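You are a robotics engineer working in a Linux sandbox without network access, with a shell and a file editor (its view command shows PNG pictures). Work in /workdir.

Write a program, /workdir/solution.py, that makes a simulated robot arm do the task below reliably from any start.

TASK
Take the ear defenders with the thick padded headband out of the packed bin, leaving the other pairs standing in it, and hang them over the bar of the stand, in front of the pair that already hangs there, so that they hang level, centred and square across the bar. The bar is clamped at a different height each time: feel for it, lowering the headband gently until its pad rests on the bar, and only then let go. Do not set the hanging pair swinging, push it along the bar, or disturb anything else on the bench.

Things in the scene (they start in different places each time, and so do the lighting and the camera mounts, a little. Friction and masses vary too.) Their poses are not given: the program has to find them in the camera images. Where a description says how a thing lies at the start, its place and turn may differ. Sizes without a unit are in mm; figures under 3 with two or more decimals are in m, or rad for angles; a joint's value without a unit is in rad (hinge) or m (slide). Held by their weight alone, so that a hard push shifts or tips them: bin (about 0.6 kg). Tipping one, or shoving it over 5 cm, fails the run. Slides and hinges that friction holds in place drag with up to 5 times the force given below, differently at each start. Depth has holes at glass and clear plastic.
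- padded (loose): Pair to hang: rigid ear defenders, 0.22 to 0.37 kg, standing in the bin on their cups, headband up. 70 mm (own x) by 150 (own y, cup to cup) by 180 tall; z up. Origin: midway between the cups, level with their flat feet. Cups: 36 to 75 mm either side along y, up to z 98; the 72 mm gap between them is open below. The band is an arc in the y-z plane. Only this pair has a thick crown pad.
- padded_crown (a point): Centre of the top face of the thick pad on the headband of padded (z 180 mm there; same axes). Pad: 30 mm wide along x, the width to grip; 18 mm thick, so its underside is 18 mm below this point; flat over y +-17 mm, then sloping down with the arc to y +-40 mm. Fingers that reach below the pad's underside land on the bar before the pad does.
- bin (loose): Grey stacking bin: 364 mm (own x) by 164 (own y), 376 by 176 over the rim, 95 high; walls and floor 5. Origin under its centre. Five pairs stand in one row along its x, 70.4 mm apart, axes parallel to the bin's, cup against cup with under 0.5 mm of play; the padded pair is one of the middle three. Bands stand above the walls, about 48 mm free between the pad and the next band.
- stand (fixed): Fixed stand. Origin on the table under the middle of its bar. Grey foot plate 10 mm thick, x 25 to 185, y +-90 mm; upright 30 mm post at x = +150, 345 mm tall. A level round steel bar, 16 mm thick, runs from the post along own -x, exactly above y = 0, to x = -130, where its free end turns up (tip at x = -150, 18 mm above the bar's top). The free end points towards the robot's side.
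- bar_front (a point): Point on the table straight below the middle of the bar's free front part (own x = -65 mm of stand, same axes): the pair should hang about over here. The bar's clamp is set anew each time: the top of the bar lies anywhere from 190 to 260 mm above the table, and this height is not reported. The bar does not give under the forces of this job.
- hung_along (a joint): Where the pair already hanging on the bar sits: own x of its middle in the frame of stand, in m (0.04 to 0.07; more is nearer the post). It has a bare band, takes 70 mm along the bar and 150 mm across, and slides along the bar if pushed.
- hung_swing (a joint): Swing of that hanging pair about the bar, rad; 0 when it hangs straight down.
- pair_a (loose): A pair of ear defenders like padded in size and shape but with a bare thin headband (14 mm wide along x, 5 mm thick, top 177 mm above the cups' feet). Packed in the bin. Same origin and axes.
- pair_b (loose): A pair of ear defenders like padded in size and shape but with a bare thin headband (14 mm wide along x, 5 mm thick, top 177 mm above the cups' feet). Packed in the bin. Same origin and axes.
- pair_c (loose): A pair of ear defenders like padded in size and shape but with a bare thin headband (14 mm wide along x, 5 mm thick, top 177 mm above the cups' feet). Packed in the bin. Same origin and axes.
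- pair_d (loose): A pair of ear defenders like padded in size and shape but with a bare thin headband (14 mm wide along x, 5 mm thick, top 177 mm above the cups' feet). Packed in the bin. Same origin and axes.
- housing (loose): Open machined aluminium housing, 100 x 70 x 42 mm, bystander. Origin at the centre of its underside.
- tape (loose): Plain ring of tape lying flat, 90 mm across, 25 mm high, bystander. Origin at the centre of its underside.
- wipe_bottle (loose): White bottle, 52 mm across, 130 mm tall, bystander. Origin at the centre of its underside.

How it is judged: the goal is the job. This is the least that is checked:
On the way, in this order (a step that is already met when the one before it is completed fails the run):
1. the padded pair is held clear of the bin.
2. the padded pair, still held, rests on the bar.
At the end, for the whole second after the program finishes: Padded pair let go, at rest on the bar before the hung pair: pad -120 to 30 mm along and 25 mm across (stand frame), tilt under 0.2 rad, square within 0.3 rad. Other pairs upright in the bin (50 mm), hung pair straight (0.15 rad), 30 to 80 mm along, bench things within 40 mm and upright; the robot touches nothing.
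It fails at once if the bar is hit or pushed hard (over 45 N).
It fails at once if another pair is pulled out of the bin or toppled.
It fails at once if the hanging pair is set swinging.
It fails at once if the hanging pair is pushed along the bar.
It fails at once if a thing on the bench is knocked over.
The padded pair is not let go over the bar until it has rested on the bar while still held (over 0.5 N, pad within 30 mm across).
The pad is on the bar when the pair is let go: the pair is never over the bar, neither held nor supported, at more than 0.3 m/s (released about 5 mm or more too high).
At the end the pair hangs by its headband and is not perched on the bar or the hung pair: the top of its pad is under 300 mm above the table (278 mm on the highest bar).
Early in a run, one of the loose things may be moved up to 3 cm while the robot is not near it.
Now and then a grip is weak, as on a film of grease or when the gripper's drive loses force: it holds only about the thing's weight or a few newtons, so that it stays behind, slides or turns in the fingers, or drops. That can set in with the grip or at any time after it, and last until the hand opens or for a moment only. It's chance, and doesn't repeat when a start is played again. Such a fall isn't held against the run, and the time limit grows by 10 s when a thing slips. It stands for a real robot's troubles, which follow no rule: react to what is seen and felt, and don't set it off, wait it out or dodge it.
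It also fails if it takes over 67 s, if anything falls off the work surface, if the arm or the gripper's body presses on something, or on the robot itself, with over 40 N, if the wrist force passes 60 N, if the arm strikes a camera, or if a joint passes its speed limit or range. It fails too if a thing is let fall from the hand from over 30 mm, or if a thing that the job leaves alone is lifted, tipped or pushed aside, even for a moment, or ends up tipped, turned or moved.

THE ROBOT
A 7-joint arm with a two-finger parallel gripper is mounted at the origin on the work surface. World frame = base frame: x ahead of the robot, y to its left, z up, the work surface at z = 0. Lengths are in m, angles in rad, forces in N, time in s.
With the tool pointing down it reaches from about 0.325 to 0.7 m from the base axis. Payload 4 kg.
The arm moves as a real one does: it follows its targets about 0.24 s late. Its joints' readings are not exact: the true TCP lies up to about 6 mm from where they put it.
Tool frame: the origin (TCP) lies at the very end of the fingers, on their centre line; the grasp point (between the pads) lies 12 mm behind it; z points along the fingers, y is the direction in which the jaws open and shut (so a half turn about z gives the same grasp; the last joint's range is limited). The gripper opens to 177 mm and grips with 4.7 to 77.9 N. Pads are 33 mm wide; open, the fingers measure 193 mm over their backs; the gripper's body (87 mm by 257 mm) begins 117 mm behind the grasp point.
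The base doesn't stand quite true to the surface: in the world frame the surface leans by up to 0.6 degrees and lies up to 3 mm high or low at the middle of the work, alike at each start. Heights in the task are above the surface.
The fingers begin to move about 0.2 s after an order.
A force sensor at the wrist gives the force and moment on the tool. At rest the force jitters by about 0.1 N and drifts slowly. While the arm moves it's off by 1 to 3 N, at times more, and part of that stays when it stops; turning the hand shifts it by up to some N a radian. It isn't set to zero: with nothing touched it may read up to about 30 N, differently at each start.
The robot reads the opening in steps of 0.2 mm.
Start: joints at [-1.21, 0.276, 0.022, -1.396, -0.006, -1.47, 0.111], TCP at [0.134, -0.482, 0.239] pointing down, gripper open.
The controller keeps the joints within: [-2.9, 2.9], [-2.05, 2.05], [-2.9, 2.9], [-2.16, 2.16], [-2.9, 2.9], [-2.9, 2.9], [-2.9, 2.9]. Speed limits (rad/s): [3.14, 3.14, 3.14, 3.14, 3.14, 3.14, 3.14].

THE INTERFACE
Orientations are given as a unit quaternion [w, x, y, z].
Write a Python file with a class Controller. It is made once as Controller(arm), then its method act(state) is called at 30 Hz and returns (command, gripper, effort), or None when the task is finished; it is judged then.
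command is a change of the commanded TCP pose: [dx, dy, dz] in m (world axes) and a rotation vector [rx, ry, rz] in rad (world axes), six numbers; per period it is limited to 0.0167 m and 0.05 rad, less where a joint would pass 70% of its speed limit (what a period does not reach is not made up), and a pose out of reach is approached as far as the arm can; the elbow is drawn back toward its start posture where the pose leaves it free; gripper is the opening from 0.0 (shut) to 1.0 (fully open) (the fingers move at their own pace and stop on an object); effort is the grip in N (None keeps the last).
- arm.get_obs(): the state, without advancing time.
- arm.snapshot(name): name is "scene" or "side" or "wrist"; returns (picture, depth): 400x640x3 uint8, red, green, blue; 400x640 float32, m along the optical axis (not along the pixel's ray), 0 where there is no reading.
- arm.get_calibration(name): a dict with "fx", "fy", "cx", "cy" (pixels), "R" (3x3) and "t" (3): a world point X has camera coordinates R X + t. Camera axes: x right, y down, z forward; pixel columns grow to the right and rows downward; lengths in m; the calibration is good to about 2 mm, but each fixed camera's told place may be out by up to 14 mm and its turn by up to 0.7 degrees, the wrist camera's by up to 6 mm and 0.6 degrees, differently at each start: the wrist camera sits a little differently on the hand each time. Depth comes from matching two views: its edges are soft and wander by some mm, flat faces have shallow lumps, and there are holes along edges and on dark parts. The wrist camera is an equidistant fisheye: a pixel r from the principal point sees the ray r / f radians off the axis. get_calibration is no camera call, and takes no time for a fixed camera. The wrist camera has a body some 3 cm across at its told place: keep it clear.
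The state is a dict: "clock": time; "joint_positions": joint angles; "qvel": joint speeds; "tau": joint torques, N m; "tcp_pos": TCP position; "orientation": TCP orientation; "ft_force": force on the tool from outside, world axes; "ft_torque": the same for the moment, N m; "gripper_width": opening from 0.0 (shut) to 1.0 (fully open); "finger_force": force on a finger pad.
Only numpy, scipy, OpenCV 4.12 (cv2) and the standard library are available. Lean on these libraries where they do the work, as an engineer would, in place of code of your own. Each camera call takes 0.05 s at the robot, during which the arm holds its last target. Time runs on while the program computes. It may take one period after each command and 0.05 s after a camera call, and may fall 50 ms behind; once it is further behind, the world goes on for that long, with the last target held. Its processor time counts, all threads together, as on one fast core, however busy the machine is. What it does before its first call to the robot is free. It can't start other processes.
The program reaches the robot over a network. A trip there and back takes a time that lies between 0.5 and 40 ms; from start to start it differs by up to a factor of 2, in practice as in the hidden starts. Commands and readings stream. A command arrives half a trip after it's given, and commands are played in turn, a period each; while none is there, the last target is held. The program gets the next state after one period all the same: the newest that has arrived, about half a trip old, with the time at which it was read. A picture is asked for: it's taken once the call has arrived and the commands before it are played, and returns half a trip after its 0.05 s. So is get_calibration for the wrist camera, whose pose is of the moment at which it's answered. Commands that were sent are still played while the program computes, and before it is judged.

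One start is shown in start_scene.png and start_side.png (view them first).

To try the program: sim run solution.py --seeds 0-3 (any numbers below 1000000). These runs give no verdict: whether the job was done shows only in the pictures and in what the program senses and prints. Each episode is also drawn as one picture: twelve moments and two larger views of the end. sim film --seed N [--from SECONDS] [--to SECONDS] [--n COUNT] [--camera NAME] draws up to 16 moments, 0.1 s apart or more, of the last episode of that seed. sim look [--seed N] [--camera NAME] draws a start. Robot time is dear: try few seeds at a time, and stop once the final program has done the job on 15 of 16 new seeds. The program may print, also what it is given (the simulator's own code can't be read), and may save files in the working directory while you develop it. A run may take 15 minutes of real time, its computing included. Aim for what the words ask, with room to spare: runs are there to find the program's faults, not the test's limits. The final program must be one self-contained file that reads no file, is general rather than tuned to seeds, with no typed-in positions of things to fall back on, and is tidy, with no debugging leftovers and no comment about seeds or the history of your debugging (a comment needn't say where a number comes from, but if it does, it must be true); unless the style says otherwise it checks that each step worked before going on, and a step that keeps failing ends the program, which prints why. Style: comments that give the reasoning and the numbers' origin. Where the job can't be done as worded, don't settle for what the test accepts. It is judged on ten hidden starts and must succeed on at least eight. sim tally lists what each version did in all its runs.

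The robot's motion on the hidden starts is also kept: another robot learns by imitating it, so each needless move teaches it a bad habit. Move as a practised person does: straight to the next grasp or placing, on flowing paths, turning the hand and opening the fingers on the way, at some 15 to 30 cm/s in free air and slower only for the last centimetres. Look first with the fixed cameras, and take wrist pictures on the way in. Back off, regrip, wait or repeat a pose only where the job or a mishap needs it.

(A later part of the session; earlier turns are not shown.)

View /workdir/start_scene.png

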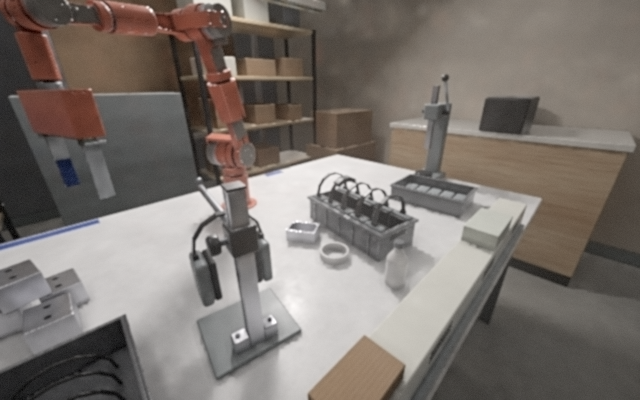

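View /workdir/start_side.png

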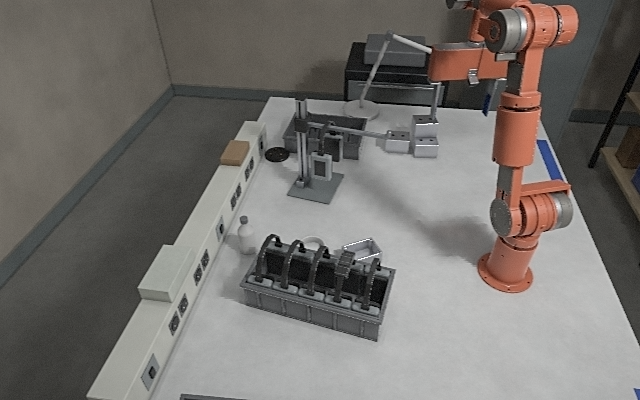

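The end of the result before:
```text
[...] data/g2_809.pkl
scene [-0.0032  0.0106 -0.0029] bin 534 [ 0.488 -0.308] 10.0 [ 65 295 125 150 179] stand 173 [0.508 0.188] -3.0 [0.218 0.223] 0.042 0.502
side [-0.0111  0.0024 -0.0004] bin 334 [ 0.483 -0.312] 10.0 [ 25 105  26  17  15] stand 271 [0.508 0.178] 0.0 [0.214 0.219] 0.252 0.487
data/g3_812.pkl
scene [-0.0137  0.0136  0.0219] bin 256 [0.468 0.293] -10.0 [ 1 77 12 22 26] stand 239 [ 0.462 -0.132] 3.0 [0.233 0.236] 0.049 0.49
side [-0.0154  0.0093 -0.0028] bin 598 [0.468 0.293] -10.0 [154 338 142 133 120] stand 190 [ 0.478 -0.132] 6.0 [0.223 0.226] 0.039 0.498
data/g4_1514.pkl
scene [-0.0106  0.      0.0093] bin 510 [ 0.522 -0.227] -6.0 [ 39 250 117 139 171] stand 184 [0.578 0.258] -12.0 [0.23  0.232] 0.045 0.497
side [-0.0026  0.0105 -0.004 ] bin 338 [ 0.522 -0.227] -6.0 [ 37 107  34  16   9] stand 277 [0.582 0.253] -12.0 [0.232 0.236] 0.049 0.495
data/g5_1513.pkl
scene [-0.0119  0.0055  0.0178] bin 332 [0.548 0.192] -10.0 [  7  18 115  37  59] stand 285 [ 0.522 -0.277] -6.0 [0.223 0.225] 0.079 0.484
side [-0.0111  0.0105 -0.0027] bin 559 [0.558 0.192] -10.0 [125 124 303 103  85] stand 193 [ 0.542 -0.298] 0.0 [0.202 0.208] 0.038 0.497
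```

```bash
cd /workdir; sed '/^if __name__/,$d' coarse.py > exp1.py; cat >> exp1.py <<'E'
import pickle,os
def down(yaw): # jaw axis at yaw
    y=np.array([np.cos(yaw),np.sin(yaw),0]);z=np.array([0,0,-1.]);return Rot.from_matrix(np.c_[np.cross(y,z),y,z])
class Controller:
    def __init__(s,arm):
        s.arm=arm; s.log=[]; s.pics=[]; s.g=s.run(); s.w=1.
    def act(s,st):
        s.st=st
        try: c=next(s.g)
        except StopIteration:
            pickle.dump((s.log,s.pics),open('/workdir/data/e%d.pkl'%os.getpid(),'wb')); print(os.getpid()); return None
        s.log.append((st,s.p.copy(),s.R.as_quat(),s.w)); return c,s.w,20.
    def snap(s,n):
        a=s.arm.get_obs();im=s.arm.snapshot(n);b=s.arm.get_obs();c=s.arm.get_calibration(n);s.pics.append((n,im,c,a,b));return im[1],c
    def move(s,p,R,T,wait=0):
        p0,R0=s.p.copy(),s.R; rv=(R*R0.inv()).as_rotvec();n=int(T*30)
        for i in range(1,n+1):
            u=i/n;u=u*u*(3-2*u);q=p0+(p-p0)*u;Q=Rot.from_rotvec(rv*u)*R0
            c=np.r_[q-s.p,(Q*s.R.inv()).as_rotvec()];s.p,s.R=q,Q;yield c
        for i in range(int(wait*30)): yield np.zeros(6)
    def run(s):
        s.p=s.st['tcp_pos'].copy();s.R=Rot.from_quat(np.roll(s.st['orientation'],-1))
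        s.snap('wrist')
        Ps=[bench_cloud(*s.snap(n),s.p)[0] for n in('scene','side')]
        b=max((find_bin(P)+(P,) for P in Ps),key=lambda t:t[0]);st=max((find_stand(P) for P in Ps),key=lambda t:t[0])
        L=local(b[3],*b[1:3]);L=L[(L[:,2]>0.15)&(L[:,2]<0.195)&(abs(L[:,1])<0.04)]
        k=np.argmax([(abs(L[:,0]-k*PITCH)<0.025).sum() for k in range(-1,2)])-1
        xy=b[1]+k*PITCH*np.array([np.cos(b[2]),np.sin(b[2])])
        flip=np.pi if b[1][1]>0 else np.pi
        s.w=0.064/0.177
        yield from s.move(np.array([0.25,-0.4,0.34]),s.R,1.0)
        yield from s.move(np.r_[xy,0.34],down(b[2]+flip),3.5,.7);s.snap('wrist')
        for z in (.27,.22):
            yield from s.move(np.r_[xy,z],s.R,.7,.7);s.snap('wrist')
        yield from s.move(np.r_[xy,.45],s.R,1.5,.5)
        xy=st[1]-0.065*np.array([np.cos(st[2]),np.sin(st[2])])
        s.w=0.03/0.177
        yield from s.move(np.r_[xy,.45],down(st[2]+flip),2.5,.7);s.snap('wrist')
        yield from s.move(np.r_[xy,.32],s.R,1,.7);s.snap('wrist')
        yield from s.move(np.r_[xy,.31],s.R,1.5,.7)
        print(b[:3],st)
E
sim run exp1.py --seeds 4-5; ls data pics
```

```text
seed 4: ran (19.41 s, 0.24 s of it while the program computed)
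  peaks (forces smoothed over 0.04 s; joint_speed as a share of its limit): {'wrist_N': 29.97, 'joint_speed': 0.6}
  printed:
    (np.float32(547.0), array([0.5575, 0.1925]), np.float64(-0.17453292519943295)) (np.float32(279.5), array([ 0.5225, -0.2775]), np.float64(-0.10471975511965978))
    1941
seed 5: ran (19.42 s, 0.39 s of it while the program computed)
  peaks (forces smoothed over 0.04 s; joint_speed as a share of its limit): {'wrist_N': 37.85, 'joint_speed': 0.62}
  printed:
    (np.float32(522.0), array([ 0.5225, -0.2275]), np.float64(-0.10471975511965978)) (np.float32(292.99994), array([0.5825, 0.2525]), np.float64(-0.15707963267948966))
    1940
seed 4 drawn, picture: /workdir/pics/film_8_4.png
seed 5 drawn, picture: /workdir/pics/film_8_5.png
2 run
data:
e1940.pkl
e1941.pkl
g0_810.pkl
g1_811.pkl
g2_809.pkl
g3_812.pkl
g4_1514.pkl
g5_1513.pkl

pics:
a.png
b.png
c.png
film_8_4.png
film_8_5.png
```

View /workdir/pics/film_8_4.png

```bash
cd /workdir; cat > an1.py <<'E'
import pickle,numpy as np,cv2,sys
from scipy.spatial.transform import Rotation as Rot
np.set_printoptions(precision=3,suppress=True,linewidth=200)
for f in ('e1941','e1940'):
    log,pics=pickle.load(open('data/%s.pkl'%f,'rb'))
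    for st,p,q,w in log[::8]:
        R=Rot.from_quat(np.roll(st['orientation'],-1))
        print('%.2f'%st['clock'],p,((st['tcp_pos']-p)*1e3).round(1),(R*Rot.from_quat(q).inv()).as_rotvec(),st['ft_force'].round(1),st['joint_positions'].round(2),round(st['gripper_width']*177,1))
    r=[np.hstack([im[...,::-1],cv2.applyColorMap(np.clip((dep-.1)/.6*255,0,255).astype(np.uint8),cv2.COLORMAP_TURBO)]) for n,(im,dep),c,a,b in pics[3:]]
    cv2.imwrite('pics/%s.png'%f,np.vstack(r))
    print([(a['clock'],b['clock']) for n,_,c,a,b in pics])
E
python3 an1.py
```

View /workdir/pics/e1941.png

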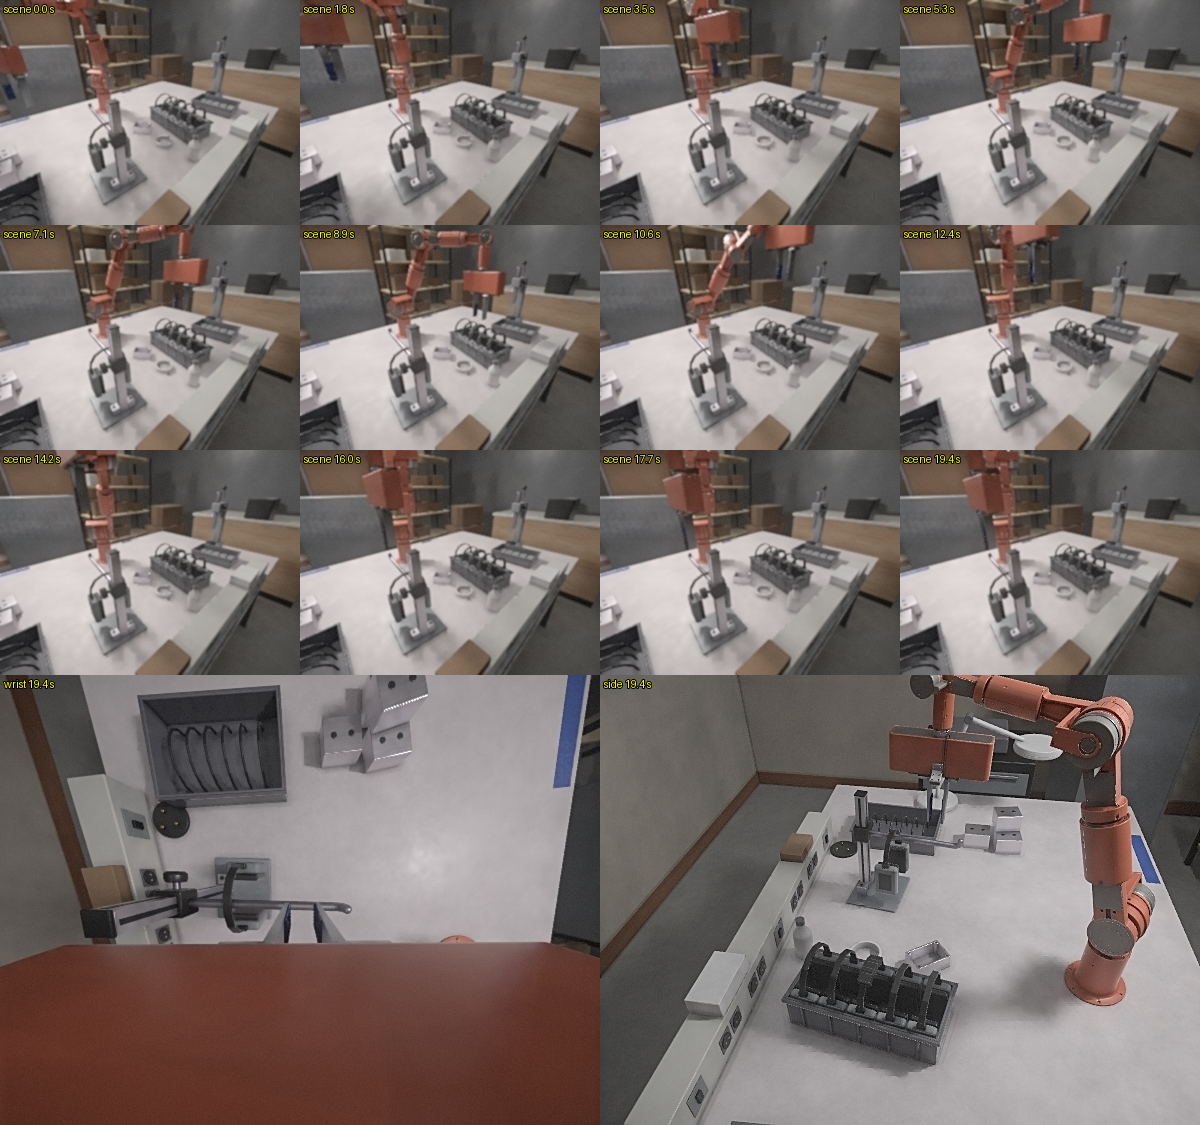

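```text
0.00 [ 0.137 -0.48   0.237] [-0.4 -0.3 -0.3] [0. 0. 0.] [-6.7 -0.7 -2. ] [-1.21  0.28  0.03 -1.4  -0.   -1.47  0.11] 177.0
0.74 [ 0.161 -0.463  0.259] [-24.2 -17.8 -21.1] [-0.003 -0.    -0.005] [-7.2 -1.2 -3. ] [-1.21  0.28  0.03 -1.39 -0.   -1.47  0.12] 173.8
1.01 [ 0.204 -0.432  0.298] [-44.7 -32.8 -37.8] [-0.006 -0.    -0.004] [-6.8 -0.5 -2.5] [-1.16  0.25  0.04 -1.37 -0.01 -1.52  0.18] 124.1
1.27 [ 0.242 -0.406  0.332] [-40.8 -30.7 -34.6] [-0.007 -0.001 -0.004] [-6.4 -0.3 -1.9] [-1.09  0.22  0.08 -1.31 -0.02 -1.61  0.29] 71.3
1.54 [ 0.251 -0.399  0.34 ] [-13.6 -11.5  -9.9] [-0.006 -0.001  0.   ] [-6.  -0.5 -2.1] [-1.02  0.2   0.11 -1.24 -0.02 -1.7   0.38] 64.0
1.81 [ 0.259 -0.382  0.34 ] [-11.5 -18.    0.5] [-0.006  0.001  0.009] [-6.3 -0.4 -2.3] [-0.99  0.2   0.12 -1.22 -0.02 -1.72  0.42] 64.0
2.08 [ 0.277 -0.349  0.34 ] [-21.9 -36.4   3.3] [-0.009  0.002  0.015] [-6.3 -0.8 -1.4] [-0.96  0.18  0.11 -1.24 -0.02 -1.72  0.47] 64.0
2.34 [ 0.301 -0.303  0.34 ] [-27.4 -49.    3.2] [-0.007  0.003  0.032] [-6.4 -0.7 -1.9] [-0.89  0.14  0.13 -1.29 -0.02 -1.72  0.57] 64.0
2.61 [ 0.33  -0.246  0.34 ] [-32.6 -60.4   3.4] [-0.007  0.003  0.041] [-6.7 -1.  -1.5] [-0.81  0.09  0.15 -1.34 -0.02 -1.71  0.71] 64.0
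2.88 [ 0.362 -0.183  0.34 ] [-36.4 -68.6   3.5] [-0.007  0.003  0.048] [-6.9 -0.3 -2.4] [-0.7   0.05  0.19 -1.38 -0.01 -1.71  0.9 ] 64.0
3.14 [ 0.397 -0.116  0.34 ] [-38.9 -73.4   3.5] [-0.007  0.004  0.051] [-6.7  0.3 -1.3] [-0.58  0.03  0.25 -1.41 -0.01 -1.71  1.12] 64.0
3.41 [ 0.432 -0.049  0.34 ] [-40.8 -72.9   2.9] [-0.006  0.004  0.054] [-5.9 -0.6 -2. ] [-0.45  0.03  0.31 -1.4  -0.01 -1.71  1.36] 64.0
3.67 [0.466 0.016 0.34 ] [-39.3 -70.7   3.2] [-0.007  0.003  0.054] [-7.2 -0.5 -2.8] [-0.33  0.07  0.37 -1.36 -0.03 -1.71  1.59] 64.0
3.94 [0.497 0.075 0.34 ] [-36.8 -65.3   3.5] [-0.007  0.003  0.051] [-7.2 -0.6 -2.4] [-0.2   0.14  0.41 -1.29 -0.06 -1.73  1.81] 64.0
4.21 [0.523 0.125 0.34 ] [-32.6 -56.8   3.7] [-0.007  0.003  0.043] [-5.9 -0.4 -2.1] [-0.07  0.22  0.44 -1.19 -0.1  -1.75  1.99] 64.0
4.47 [0.543 0.164 0.34 ] [-26.1 -46.7   3.9] [-0.008  0.003  0.029] [-6.5 -0.3 -2.4] [ 0.04  0.31  0.45 -1.07 -0.14 -1.79  2.13] 64.0
4.74 [0.555 0.187 0.34 ] [-18.  -29.3   3.9] [-0.007  0.002  0.019] [-5.9 -0.4 -1.5] [ 0.13  0.39  0.45 -0.96 -0.18 -1.83  2.22] 64.0
5.01 [0.557 0.193 0.34 ] [-7.7 -9.2  3.7] [-0.005  0.001  0.007] [-6.6  0.2 -2.3] [ 0.19  0.45  0.44 -0.87 -0.2  -1.86  2.27] 64.0
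5.28 [0.557 0.193 0.34 ] [-2.6 -3.1  2.8] [-0.008  0.002 -0.002] [-6.4 -0.5 -1.6] [ 0.22  0.47  0.42 -0.84 -0.2  -1.87  2.28] 64.0
5.54 [0.557 0.193 0.34 ] [-2.  -2.   2.4] [-0.007  0.003 -0.004] [-6.4 -0.4 -2. ] [ 0.23  0.48  0.39 -0.83 -0.19 -1.87  2.28] 64.0
5.91 [0.557 0.193 0.33 ] [-2.2 -1.3 12.3] [-0.006  0.004 -0.002] [-6.5 -0.3 -1.8] [ 0.25  0.48  0.37 -0.82 -0.18 -1.87  2.27] 64.0
6.17 [0.557 0.193 0.293] [-1.8  0.9 35.8] [-0.005  0.007  0.001] [-6.1 -0.1 -2.3] [ 0.25  0.48  0.34 -0.86 -0.16 -1.84  2.27] 64.0
6.44 [0.557 0.193 0.27 ] [-1.4  1.  26.1] [-0.005  0.007  0.001] [-6.6 -0.3 -2.6] [ 0.26  0.46  0.31 -0.97 -0.14 -1.74  2.26] 64.0
6.71 [0.557 0.193 0.27 ] [-1.9 -0.2  5.2] [-0.006  0.006 -0.001] [-6.1 -0.7 -2.4] [ 0.27  0.46  0.27 -1.03 -0.12 -1.67  2.25] 64.0
6.97 [0.557 0.193 0.27 ] [-2.  -1.1  2.7] [-0.006  0.004 -0.002] [-6.  -0.7 -2. ] [ 0.28  0.46  0.26 -1.04 -0.12 -1.66  2.25] 64.0
7.34 [0.557 0.193 0.267] [-2.8 -1.6  5.4] [-0.007  0.004 -0.002] [-6.  -0.3 -1.8] [ 0.29  0.46  0.24 -1.04 -0.11 -1.66  2.24] 64.0
7.61 [0.557 0.193 0.243] [-1.7 -1.3 26.6] [-0.005  0.    -0.003] [-6.2 -0.2 -1.7] [ 0.3   0.46  0.23 -1.05 -0.1  -1.65  2.24] 64.0
7.88 [0.557 0.193 0.221] [-2.1 -1.3 26.2] [-0.006  0.003 -0.002] [-5.7 -0.2 -2. ] [ 0.3   0.46  0.21 -1.11 -0.09 -1.59  2.24] 64.0
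8.14 [0.557 0.193 0.22 ] [-2.2 -1.4  7.3] [-0.006  0.004 -0.002] [-6.4 -0.6 -2.3] [ 0.31  0.46  0.19 -1.15 -0.09 -1.54  2.23] 64.0
8.41 [0.557 0.193 0.22 ] [-2.  -1.4  3. ] [-0.006  0.003 -0.003] [-6.6 -0.1 -1.9] [ 0.32  0.46  0.18 -1.16 -0.08 -1.53  2.23] 64.0
8.68 [0.557 0.193 0.22 ] [-2.3 -1.5  1.9] [-0.006  0.004 -0.003] [-6.3 -0.4 -2. ] [ 0.32  0.46  0.17 -1.16 -0.08 -1.53  2.23] 64.0
9.05 [0.557 0.193 0.244] [ -2.6  -1.5 -20.9] [-0.007  0.005 -0.002] [-6.8 -0.6 -2.3] [ 0.33  0.47  0.16 -1.16 -0.08 -1.53  2.22] 64.0
9.32 [0.557 0.193 0.294] [ -1.9  -2.2 -47.4] [-0.007  0.005 -0.005] [-6.3 -0.4 -2.4] [ 0.33  0.47  0.16 -1.1  -0.08 -1.59  2.22] 64.0
9.58 [0.557 0.193 0.354] [ -1.6  -0.6 -60.3] [-0.005  0.004 -0.002] [-6.3 -0.5 -1.6] [ 0.33  0.47  0.18 -0.96 -0.08 -1.72  2.22] 64.0
9.85 [0.557 0.193 0.41 ] [ -0.4  -0.4 -56.7] [-0.006  0.002 -0.001] [-6.9 -1.1 -1.7] [ 0.33  0.51  0.21 -0.73 -0.11 -1.91  2.23] 64.0
10.12 [0.557 0.193 0.445] [  2.4   0.5 -36.3] [-0.014 -0.006  0.007] [-6.6 -0.8 -1. ] [ 0.35  0.62  0.31 -0.38 -0.23 -2.16  2.22] 64.0
10.38 [0.557 0.193 0.45 ] [  2.5   1.9 -26.1] [-0.014 -0.003  0.013] [ 0.9  3.1 -1.4] [ 0.31  0.66  0.73 -0.23 -0.6  -2.3   2.23] 64.0
10.65 [0.557 0.193 0.45 ] [  8.3  -0.2 -25.3] [-0.002 -0.004 -0.011] [  0.6  10.8 -27.8] [ 0.23  0.65  0.98 -0.25 -0.77 -2.32  2.28] 64.0
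10.92 [0.556 0.187 0.45 ] [  8.4   4.7 -24.3] [-0.005 -0.003 -0.009] [  3.9   5.7 -18.8] [ 0.22  0.65  1.03 -0.27 -0.79 -2.32  2.29] 64.0
11.18 [0.55  0.156 0.45 ] [  8.1  27.1 -23.3] [-0.014  0.009 -0.002] [-6.7 -0.4 -2. ] [ 0.18  0.62  0.97 -0.35 -0.7  -2.3   2.3 ] 37.7
11.45 [0.538 0.104 0.45 ] [ 14.5  49.9 -22. ] [-0.014  0.004 -0.004] [-6.   0.6 -2.1] [ 0.09  0.54  0.86 -0.5  -0.52 -2.22  2.28] 30.1
11.72 [0.524 0.038 0.45 ] [ 18.   65.4 -21.7] [-0.014  0.005 -0.005] [-6.   0.6 -2.1] [-0.03  0.45  0.75 -0.64 -0.37 -2.14  2.19] 29.9
11.98 [ 0.509 -0.034  0.45 ] [ 19.9  73.7 -21.7] [-0.014  0.005 -0.004] [-5.8 -0.5 -1.4] [-0.14  0.38  0.65 -0.74 -0.27 -2.08  2.05] 29.9
12.25 [ 0.493 -0.108  0.45 ] [ 20.1  74.9 -21.8] [-0.013  0.005 -0.002] [-6.1  0.3 -2.4] [-0.26  0.34  0.55 -0.8  -0.21 -2.05  1.88] 29.9
12.52 [ 0.479 -0.175  0.45 ] [ 18.4  69.  -22. ] [-0.013  0.006 -0.002] [-6.3 -0.9 -1.8] [-0.36  0.32  0.47 -0.82 -0.18 -2.04  1.7 ] 29.9
12.78 [ 0.467 -0.228  0.45 ] [ 12.9  56.4 -20.8] [-0.015  0.006 -0.   ] [-6.4 -0.7 -1.7] [-0.45  0.33  0.41 -0.8  -0.16 -2.04  1.55] 29.9
13.05 [ 0.46  -0.262  0.45 ] [  7.6  35.5 -20.8] [-0.014  0.006  0.001] [-6.9 -0.2 -1.4] [-0.53  0.37  0.37 -0.75 -0.16 -2.05  1.42] 29.9
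13.32 [ 0.458 -0.271  0.45 ] [  1.9  10.1 -21. ] [-0.013  0.006  0.003] [-6.9 -0.4 -1.4] [-0.57  0.4   0.35 -0.7  -0.17 -2.07  1.35] 29.9
13.58 [ 0.458 -0.271  0.45 ] [  0.3  -0.1 -21.1] [-0.013  0.006  0.006] [-6.8 -0.6 -2. ] [-0.58  0.41  0.34 -0.68 -0.17 -2.07  1.32] 29.9
13.85 [ 0.458 -0.271  0.45 ] [  0.1  -1.2 -21.2] [-0.013  0.006  0.006] [-6.4 -0.4 -1.9] [-0.58  0.41  0.33 -0.67 -0.16 -2.07  1.32] 29.9
14.22 [ 0.458 -0.271  0.44 ] [ -0.4  -2.  -11.7] [-0.013  0.006  0.004] [-6.4 -0.3 -2. ] [-0.57  0.42  0.31 -0.67 -0.16 -2.07  1.31] 29.9
14.48 [ 0.458 -0.271  0.398] [ 0.8 -2.6 17.6] [-0.011  0.008  0.004] [-6.3 -0.6 -0.7] [-0.57  0.4   0.28 -0.72 -0.14 -2.03  1.31] 29.9
14.75 [ 0.458 -0.271  0.348] [ 1.3 -2.6 29.6] [-0.012  0.009  0.005] [-6.3 -0.8 -1.9] [-0.56  0.37  0.24 -0.89 -0.11 -1.9   1.3 ] 29.9
15.02 [ 0.458 -0.271  0.32 ] [ 1.1 -2.4 10.4] [-0.011  0.01   0.005] [-6.5 -0.8 -2.5] [-0.55  0.34  0.2  -1.06 -0.08 -1.75  1.29] 29.9
15.28 [ 0.458 -0.271  0.32 ] [  0.3  -2.1 -16.6] [-0.011  0.009  0.004] [-6.4 -0.8 -2.5] [-0.54  0.33  0.18 -1.14 -0.07 -1.67  1.29] 29.9
15.55 [ 0.458 -0.271  0.32 ] [ -0.2  -2.1 -20.7] [-0.013  0.006  0.003] [-6.6 -0.6 -1.8] [-0.54  0.33  0.16 -1.16 -0.07 -1.66  1.29] 29.9
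15.92 [ 0.458 -0.271  0.32 ] [ -0.6  -1.9 -20.9] [-0.013  0.006  0.003] [-6.5 -0.5 -1.6] [-0.53  0.33  0.15 -1.16 -0.06 -1.66  1.28] 29.9
16.18 [ 0.458 -0.271  0.319] [ -0.8  -1.8 -19.6] [-0.013  0.006  0.003] [-6.8 -0.4 -1.7] [-0.52  0.33  0.15 -1.16 -0.06 -1.66  1.28] 29.9
16.45 [ 0.458 -0.271  0.316] [ -0.2  -2.1 -17.6] [-0.014  0.003  0.003] [-6.8 -0.4 -1.6] [-0.52  0.33  0.14 -1.16 -0.06 -1.65  1.28] 29.9
16.72 [ 0.458 -0.271  0.314] [ -0.2  -2.1 -18.1] [-0.013  0.005  0.003] [-6.4 -0.4 -2. ] [-0.51  0.33  0.13 -1.17 -0.06 -1.65  1.28] 29.9
16.98 [ 0.458 -0.271  0.312] [ -0.3  -2.1 -18.7] [-0.013  0.006  0.003] [-6.9 -0.7 -1.7] [-0.51  0.33  0.12 -1.17 -0.06 -1.64  1.28] 29.9
17.25 [ 0.458 -0.271  0.31 ] [ -0.4  -2.  -19.6] [-0.013  0.006  0.003] [-6.6 -0.8 -1.8] [-0.51  0.33  0.12 -1.18 -0.05 -1.63  1.27] 29.9
17.52 [ 0.458 -0.271  0.31 ] [ -0.4  -2.  -20.9] [-0.013  0.006  0.003] [-6.4 -0.3 -1.8] [-0.5   0.33  0.11 -1.18 -0.05 -1.63  1.27] 29.9
17.78 [ 0.458 -0.271  0.31 ] [ -0.4  -2.  -21.3] [-0.013  0.006  0.003] [-6.3 -0.3 -1.9] [-0.5   0.33  0.11 -1.18 -0.05 -1.63  1.27] 29.9
18.05 [ 0.458 -0.271  0.31 ] [ -0.6  -1.9 -21.6] [-0.013  0.007  0.003] [-6.4 -0.4 -1.7] [-0.5   0.33  0.1  -1.18 -0.05 -1.63  1.27] 29.9
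[(0.0, 0.0667), (0.0917, 0.1667), (0.2333, 0.3), (5.675, 5.75), (7.175, 7.25), (8.675, 8.7583), (13.9833, 14.0667), (15.7833, 15.8583)]
0.00 [ 0.137 -0.48   0.237] [-0.4 -0.3 -0.3] [0. 0. 0.] [ 1.1 -6.4 -1.3] [-1.21  0.28  0.03 -1.4  -0.   -1.47  0.11] 177.0
0.80 [ 0.161 -0.463  0.259] [-24.1 -17.8 -20.8] [-0.003 -0.    -0.005] [ 0.3 -7.  -2.3] [-1.21  0.28  0.03 -1.39 -0.   -1.47  0.12] 172.7
1.07 [ 0.204 -0.432  0.298] [-43.6 -32.  -36.8] [-0.006 -0.    -0.004] [-0.1 -6.6 -1.1] [-1.16  0.25  0.04 -1.37 -0.01 -1.52  0.18] 122.5
1.33 [ 0.242 -0.406  0.332] [-39.5 -29.8 -33.4] [-0.007 -0.001 -0.004] [ 1.2 -6.2 -1.7] [-1.09  0.22  0.08 -1.31 -0.02 -1.62  0.29] 70.1
1.60 [ 0.25 -0.4   0.34] [-12.7 -10.   -9.2] [-0.006 -0.001 -0.   ] [ 2.3 -5.7 -1.1] [-1.02  0.2   0.11 -1.24 -0.02 -1.7   0.38] 64.0
1.87 [ 0.256 -0.394  0.34 ] [-8.5 -6.9  0.7] [-0.006  0.001  0.007] [ 1.4 -6.6 -1.3] [-0.99  0.2   0.12 -1.22 -0.02 -1.73  0.42] 64.0
2.13 [ 0.267 -0.384  0.34 ] [-13.  -11.5   2.5] [-0.007  0.     0.017] [ 1.1 -6.6 -1.4] [-0.98  0.2   0.12 -1.21 -0.02 -1.73  0.45] 64.0
2.40 [ 0.283 -0.37   0.34 ] [-18.5 -15.9   3.3] [-0.007  0.001  0.025] [ 1.1 -7.2 -1.1] [-0.95  0.19  0.12 -1.22 -0.02 -1.73  0.5 ] 64.0
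2.67 [ 0.302 -0.353  0.34 ] [-22.1 -18.8   2.6] [-0.006  0.001  0.032] [ 1.9 -6.7 -1. ] [-0.9   0.19  0.12 -1.23 -0.02 -1.73  0.57] 64.0
2.93 [ 0.324 -0.334  0.34 ] [-24.5 -21.    2.6] [-0.006  0.001  0.038] [ 2.1 -7.  -1.3] [-0.85  0.18  0.13 -1.23 -0.02 -1.73  0.66] 64.0
3.20 [ 0.347 -0.314  0.34 ] [-26.  -22.4   2.6] [-0.005  0.002  0.04 ] [ 1.8 -7.  -0.8] [-0.8   0.18  0.14 -1.24 -0.03 -1.73  0.77] 64.0
3.47 [ 0.37  -0.293  0.34 ] [-27.4 -22.    2.6] [-0.006  0.002  0.041] [ 0.6 -6.9 -1.8] [-0.74  0.18  0.15 -1.24 -0.03 -1.73  0.88] 64.0
3.73 [ 0.392 -0.274  0.34 ] [-26.4 -21.6   2.8] [-0.007  0.     0.04 ] [ 1.6 -6.4 -2. ] [-0.68  0.19  0.16 -1.23 -0.03 -1.73  0.99] 64.0
4.00 [ 0.412 -0.256  0.34 ] [-24.5 -19.8   2.9] [-0.007  0.     0.037] [ 1.9 -6.6 -1.4] [-0.63  0.2   0.17 -1.21 -0.04 -1.73  1.09] 64.0
4.27 [ 0.43  -0.241  0.34 ] [-20.9 -16.2   2.9] [-0.007  0.001  0.034] [ 1.4 -6.2 -1.2] [-0.57  0.22  0.17 -1.19 -0.04 -1.73  1.19] 64.0
4.53 [ 0.443 -0.229  0.34 ] [-16.5 -12.7   2.9] [-0.007  0.001  0.026] [ 1.  -6.8 -1.2] [-0.53  0.23  0.18 -1.17 -0.05 -1.74  1.26] 64.0
4.80 [ 0.451 -0.222  0.34 ] [-11.   -9.1   2.3] [-0.006  0.003  0.015] [ 1.3 -6.6 -1.9] [-0.5   0.25  0.18 -1.15 -0.05 -1.75  1.32] 64.0
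5.07 [ 0.452 -0.22   0.34 ] [-4.4 -3.1  2.2] [-0.006  0.003  0.005] [ 1.6 -5.9 -1.2] [-0.47  0.26  0.18 -1.13 -0.05 -1.75  1.36] 64.0
5.33 [ 0.452 -0.22   0.34 ] [-2.5 -2.   2.3] [-0.007  0.003 -0.002] [ 1.6 -6.6 -1.3] [-0.46  0.27  0.17 -1.13 -0.05 -1.75  1.37] 64.0
5.60 [ 0.452 -0.22   0.34 ] [-2.3 -2.   2.4] [-0.008  0.004 -0.003] [ 1.9 -6.9 -1.6] [-0.46  0.27  0.16 -1.13 -0.05 -1.75  1.37] 64.0
5.95 [ 0.452 -0.22   0.33 ] [-2.2 -1.5 12.3] [-0.007  0.003 -0.003] [ 1.6 -6.9 -1.4] [-0.45  0.27  0.15 -1.12 -0.05 -1.75  1.36] 64.0
6.22 [ 0.452 -0.22   0.293] [-1.3 -1.8 36.3] [-0.006  0.004 -0.003] [ 1.2 -6.7 -0.9] [-0.44  0.27  0.14 -1.16 -0.04 -1.72  1.36] 64.0
6.48 [ 0.452 -0.22   0.27 ] [-1.3 -1.6 25.5] [-0.005  0.007 -0.003] [ 2.2 -7.1 -1.7] [-0.43  0.27  0.12 -1.25 -0.04 -1.63  1.36] 64.0
6.75 [ 0.452 -0.22   0.27 ] [-1.8 -1.5  5.5] [-0.006  0.005 -0.003] [ 1.7 -7.1 -1.4] [-0.42  0.27  0.1  -1.31 -0.03 -1.57  1.36] 64.0
7.02 [ 0.452 -0.22   0.27 ] [-2.  -1.4  2.8] [-0.006  0.003 -0.003] [ 1.4 -6.5 -1.6] [-0.42  0.26  0.1  -1.32 -0.03 -1.56  1.35] 64.0
7.36 [ 0.452 -0.22   0.267] [-2.2 -1.4  5.5] [-0.007  0.003 -0.003] [ 1.2 -6.6 -1.5] [-0.41  0.26  0.09 -1.32 -0.03 -1.56  1.35] 64.0
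7.62 [ 0.452 -0.22   0.243] [-2.  -1.4 25.1] [-0.007  0.001 -0.003] [ 1.3 -6.9 -1.3] [-0.41  0.26  0.08 -1.33 -0.03 -1.55  1.35] 64.0
7.89 [ 0.452 -0.22   0.221] [-2.  -1.4 25.3] [-0.007  0.002 -0.003] [ 1.8 -6.4 -1.2] [-0.4   0.27  0.07 -1.38 -0.03 -1.49  1.35] 64.0
8.16 [ 0.452 -0.22   0.22 ] [-2.1 -1.3  7. ] [-0.006  0.003 -0.003] [ 1.4 -6.5 -1.4] [-0.39  0.28  0.06 -1.43 -0.02 -1.44  1.35] 64.0
8.43 [ 0.452 -0.22   0.22 ] [-2.  -1.4  2.9] [-0.007  0.003 -0.003] [ 1.7 -6.6 -1.6] [-0.39  0.28  0.06 -1.43 -0.02 -1.43  1.35] 64.0
8.69 [ 0.452 -0.22   0.22 ] [-2.1 -1.4  2.1] [-0.006  0.003 -0.003] [ 1.8 -6.5 -1.3] [-0.39  0.28  0.05 -1.43 -0.02 -1.43  1.35] 64.0
9.04 [ 0.452 -0.22   0.244] [ -2.8  -1.  -21.1] [-0.006  0.005 -0.002] [ 1.4 -6.2 -2.1] [-0.38  0.28  0.05 -1.43 -0.02 -1.43  1.35] 64.0
9.31 [ 0.452 -0.22   0.294] [ -2.4  -1.4 -47.9] [-0.005  0.008 -0.003] [ 1.4 -6.7 -1.4] [-0.38  0.28  0.05 -1.37 -0.02 -1.5   1.35] 64.0
9.57 [ 0.452 -0.22   0.354] [ -1.   -0.3 -60.7] [-0.003  0.005 -0.001] [ 1.2 -6.8 -1.8] [-0.39  0.27  0.06 -1.25 -0.02 -1.62  1.35] 64.0
9.84 [ 0.452 -0.22   0.41 ] [ -0.6  -0.4 -55.3] [-0.005  0.001 -0.   ] [ 1. -7. -1.] [-0.4   0.29  0.09 -1.07 -0.03 -1.79  1.35] 64.0
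10.11 [ 0.452 -0.22   0.445] [ -0.5  -0.3 -35.9] [-0.006  0.     0.001] [ 2.  -6.4 -0.8] [-0.41  0.32  0.12 -0.86 -0.05 -1.95  1.36] 64.0
10.38 [ 0.452 -0.22   0.45 ] [-1.1 -0.2 -6.7] [-0.006  0.     0.001] [ 1.3 -6.6 -0.8] [-0.42  0.37  0.15 -0.7  -0.07 -2.08  1.36] 64.0
10.64 [ 0.452 -0.22   0.45 ] [-1.9 -0.7  1.4] [-0.006  0.002 -0.001] [ 1.4 -6.4 -1.4] [-0.42  0.38  0.16 -0.66 -0.08 -2.11  1.37] 64.0
10.91 [ 0.453 -0.214  0.45 ] [-2.9 -7.4  2.2] [-0.006  0.003 -0.002] [ 1.3 -6.7 -1.1] [-0.42  0.38  0.17 -0.65 -0.08 -2.12  1.37] 64.0
11.18 [ 0.458 -0.182  0.45 ] [ -7.3 -34.9   1.3] [-0.006  0.007 -0.007] [ 1.1 -7.4 -1.7] [-0.41  0.38  0.17 -0.66 -0.08 -2.11  1.39] 36.4
11.44 [ 0.465 -0.128  0.45 ] [ -9.1 -55.2   2.2] [-0.007  0.004  0.001] [ 1.3 -6.9 -1.1] [-0.35  0.35  0.17 -0.7  -0.08 -2.1   1.45] 30.1
11.71 [ 0.474 -0.059  0.45 ] [-10.7 -71.1   2.5] [-0.007  0.004  0.004] [ 1.4 -7.6 -0.7] [-0.26  0.32  0.18 -0.74 -0.07 -2.09  1.57] 29.9
11.97 [0.485 0.016 0.45 ] [-11.5 -78.9   2.4] [-0.005  0.004  0.007] [ 1.6 -6.5 -1.1] [-0.13  0.3   0.21 -0.76 -0.08 -2.08  1.72] 29.9
12.24 [0.495 0.093 0.45 ] [-12.4 -79.5   3.2] [-0.005  0.001  0.01 ] [ 1.7 -6.9 -0.4] [ 0.01  0.31  0.24 -0.75 -0.09 -2.09  1.89] 29.9
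12.51 [0.505 0.162 0.45 ] [-12.  -73.2   3.7] [-0.005  0.     0.011] [ 1.4 -6.8 -1.3] [ 0.15  0.36  0.28 -0.67 -0.12 -2.12  2.06] 29.9
12.78 [0.512 0.218 0.45 ] [-10.3 -59.9   4.4] [-0.006 -0.     0.011] [ 1.6 -6.7 -0.4] [ 0.29  0.45  0.33 -0.52 -0.18 -2.18  2.19] 29.9
13.04 [0.517 0.254 0.45 ] [ -5.5 -39.4   6.1] [-0.01  -0.009  0.018] [ 1.  -6.  -1.2] [ 0.41  0.58  0.44 -0.28 -0.34 -2.3   2.27] 29.9
13.31 [0.518 0.263 0.45 ] [  0.2 -19.7   1.9] [ 0.003 -0.013 -0.007] [  1.3  18.7 -30.3] [ 0.37  0.61  0.9  -0.23 -0.71 -2.36  2.35] 29.9
13.57 [0.518 0.263 0.45 ] [  0.  -16.4   0.5] [-0.001 -0.004 -0.01 ] [ -0.2   6.3 -16.3] [ 0.29  0.61  1.19 -0.28 -0.9  -2.38  2.41] 29.9
13.84 [0.518 0.263 0.45 ] [ -0.7 -16.2   0.2] [-0.004 -0.001 -0.004] [ 3.4 -1.8 -7.9] [ 0.27  0.61  1.24 -0.29 -0.92 -2.39  2.41] 29.9
14.19 [0.518 0.263 0.44 ] [ -1.8 -15.6   9.5] [-0.006  0.001 -0.   ] [ 3.8 -3.2 -3.9] [ 0.27  0.61  1.25 -0.3  -0.92 -2.39  2.42] 29.9
14.46 [0.518 0.263 0.398] [ -2.1 -16.9  43. ] [-0.015 -0.003  0.011] [ 1.5 -6.8 -0.6] [ 0.2   0.56  1.11 -0.47 -0.69 -2.29  2.47] 29.9
14.72 [0.518 0.263 0.348] [ -2.  -16.4  54.3] [-0.017 -0.003  0.013] [ 2.  -5.8 -0.5] [ 0.11  0.47  0.96 -0.74 -0.46 -2.09  2.5 ] 29.9
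14.99 [0.518 0.263 0.32 ] [ -3.5 -17.   33.4] [-0.015  0.004  0.007] [ 1.8 -6.2 -1.5] [ 0.09  0.42  0.84 -0.94 -0.33 -1.91  2.49] 29.9
15.26 [0.518 0.263 0.32 ] [ -3.7 -19.4   6.2] [-0.012  0.008  0.001] [ 1.  -6.4 -1.7] [ 0.1   0.4   0.75 -1.03 -0.28 -1.81  2.47] 29.9
15.53 [0.518 0.263 0.32 ] [ -4.  -19.4   1. ] [-0.01   0.008  0.001] [ 1.3 -6.5 -1.5] [ 0.14  0.4   0.68 -1.04 -0.25 -1.79  2.45] 29.9
15.88 [0.518 0.263 0.32 ] [ -4.2 -19.6   1.3] [-0.01   0.006  0.001] [ 1.4 -6.4 -1.3] [ 0.18  0.4   0.61 -1.03 -0.23 -1.79  2.43] 29.9
16.14 [0.518 0.263 0.319] [ -3.9 -19.4   3.4] [-0.008  0.004  0.   ] [ 1.1 -6.6 -1.2] [ 0.2   0.4   0.57 -1.02 -0.22 -1.79  2.42] 29.9
16.41 [0.518 0.263 0.316] [ -3.7 -19.3   3.3] [-0.009  0.006  0.   ] [ 1.5 -6.9 -1.4] [ 0.23  0.4   0.53 -1.02 -0.21 -1.78  2.41] 29.9
16.68 [0.518 0.263 0.314] [ -3.6 -19.2   3.5] [-0.009  0.007  0.   ] [ 1.5 -6.4 -1.2] [ 0.25  0.4   0.49 -1.01 -0.19 -1.77  2.4 ] 29.9
16.94 [0.518 0.263 0.312] [ -3.4 -19.1   3.6] [-0.008  0.006  0.   ] [ 1.2 -6.5 -0.9] [ 0.28  0.41  0.45 -1.01 -0.18 -1.77  2.39] 29.9
17.21 [0.518 0.263 0.31 ] [ -3.2 -19.    2.9] [-0.008  0.006  0.   ] [ 1.4 -6.5 -1.3] [ 0.3   0.41  0.41 -1.01 -0.17 -1.76  2.38] 29.9
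17.48 [0.518 0.263 0.31 ] [ -3.7 -19.3   1.1] [-0.009  0.007  0.   ] [ 1.3 -6.5 -1.5] [ 0.31  0.41  0.38 -1.01 -0.16 -1.75  2.37] 29.9
17.74 [0.518 0.263 0.31 ] [ -4.  -19.5   0.3] [-0.01   0.008  0.001] [ 1.4 -6.6 -1.7] [ 0.33  0.41  0.36 -1.01 -0.15 -1.75  2.36] 29.9
18.01 [0.518 0.263 0.31 ] [ -3.7 -19.3   0.7] [-0.009  0.007  0.   ] [ 1.5 -6.6 -1.7] [ 0.35  0.42  0.33 -1.   -0.14 -1.75  2.36] 29.9
[(0.0, 0.0583), (0.075, 0.1417), (0.1417, 0.2083), (5.7333, 5.8), (7.2167, 7.2833), (8.6917, 8.7583), (13.975, 14.0417), (15.7583, 15.825)]
```

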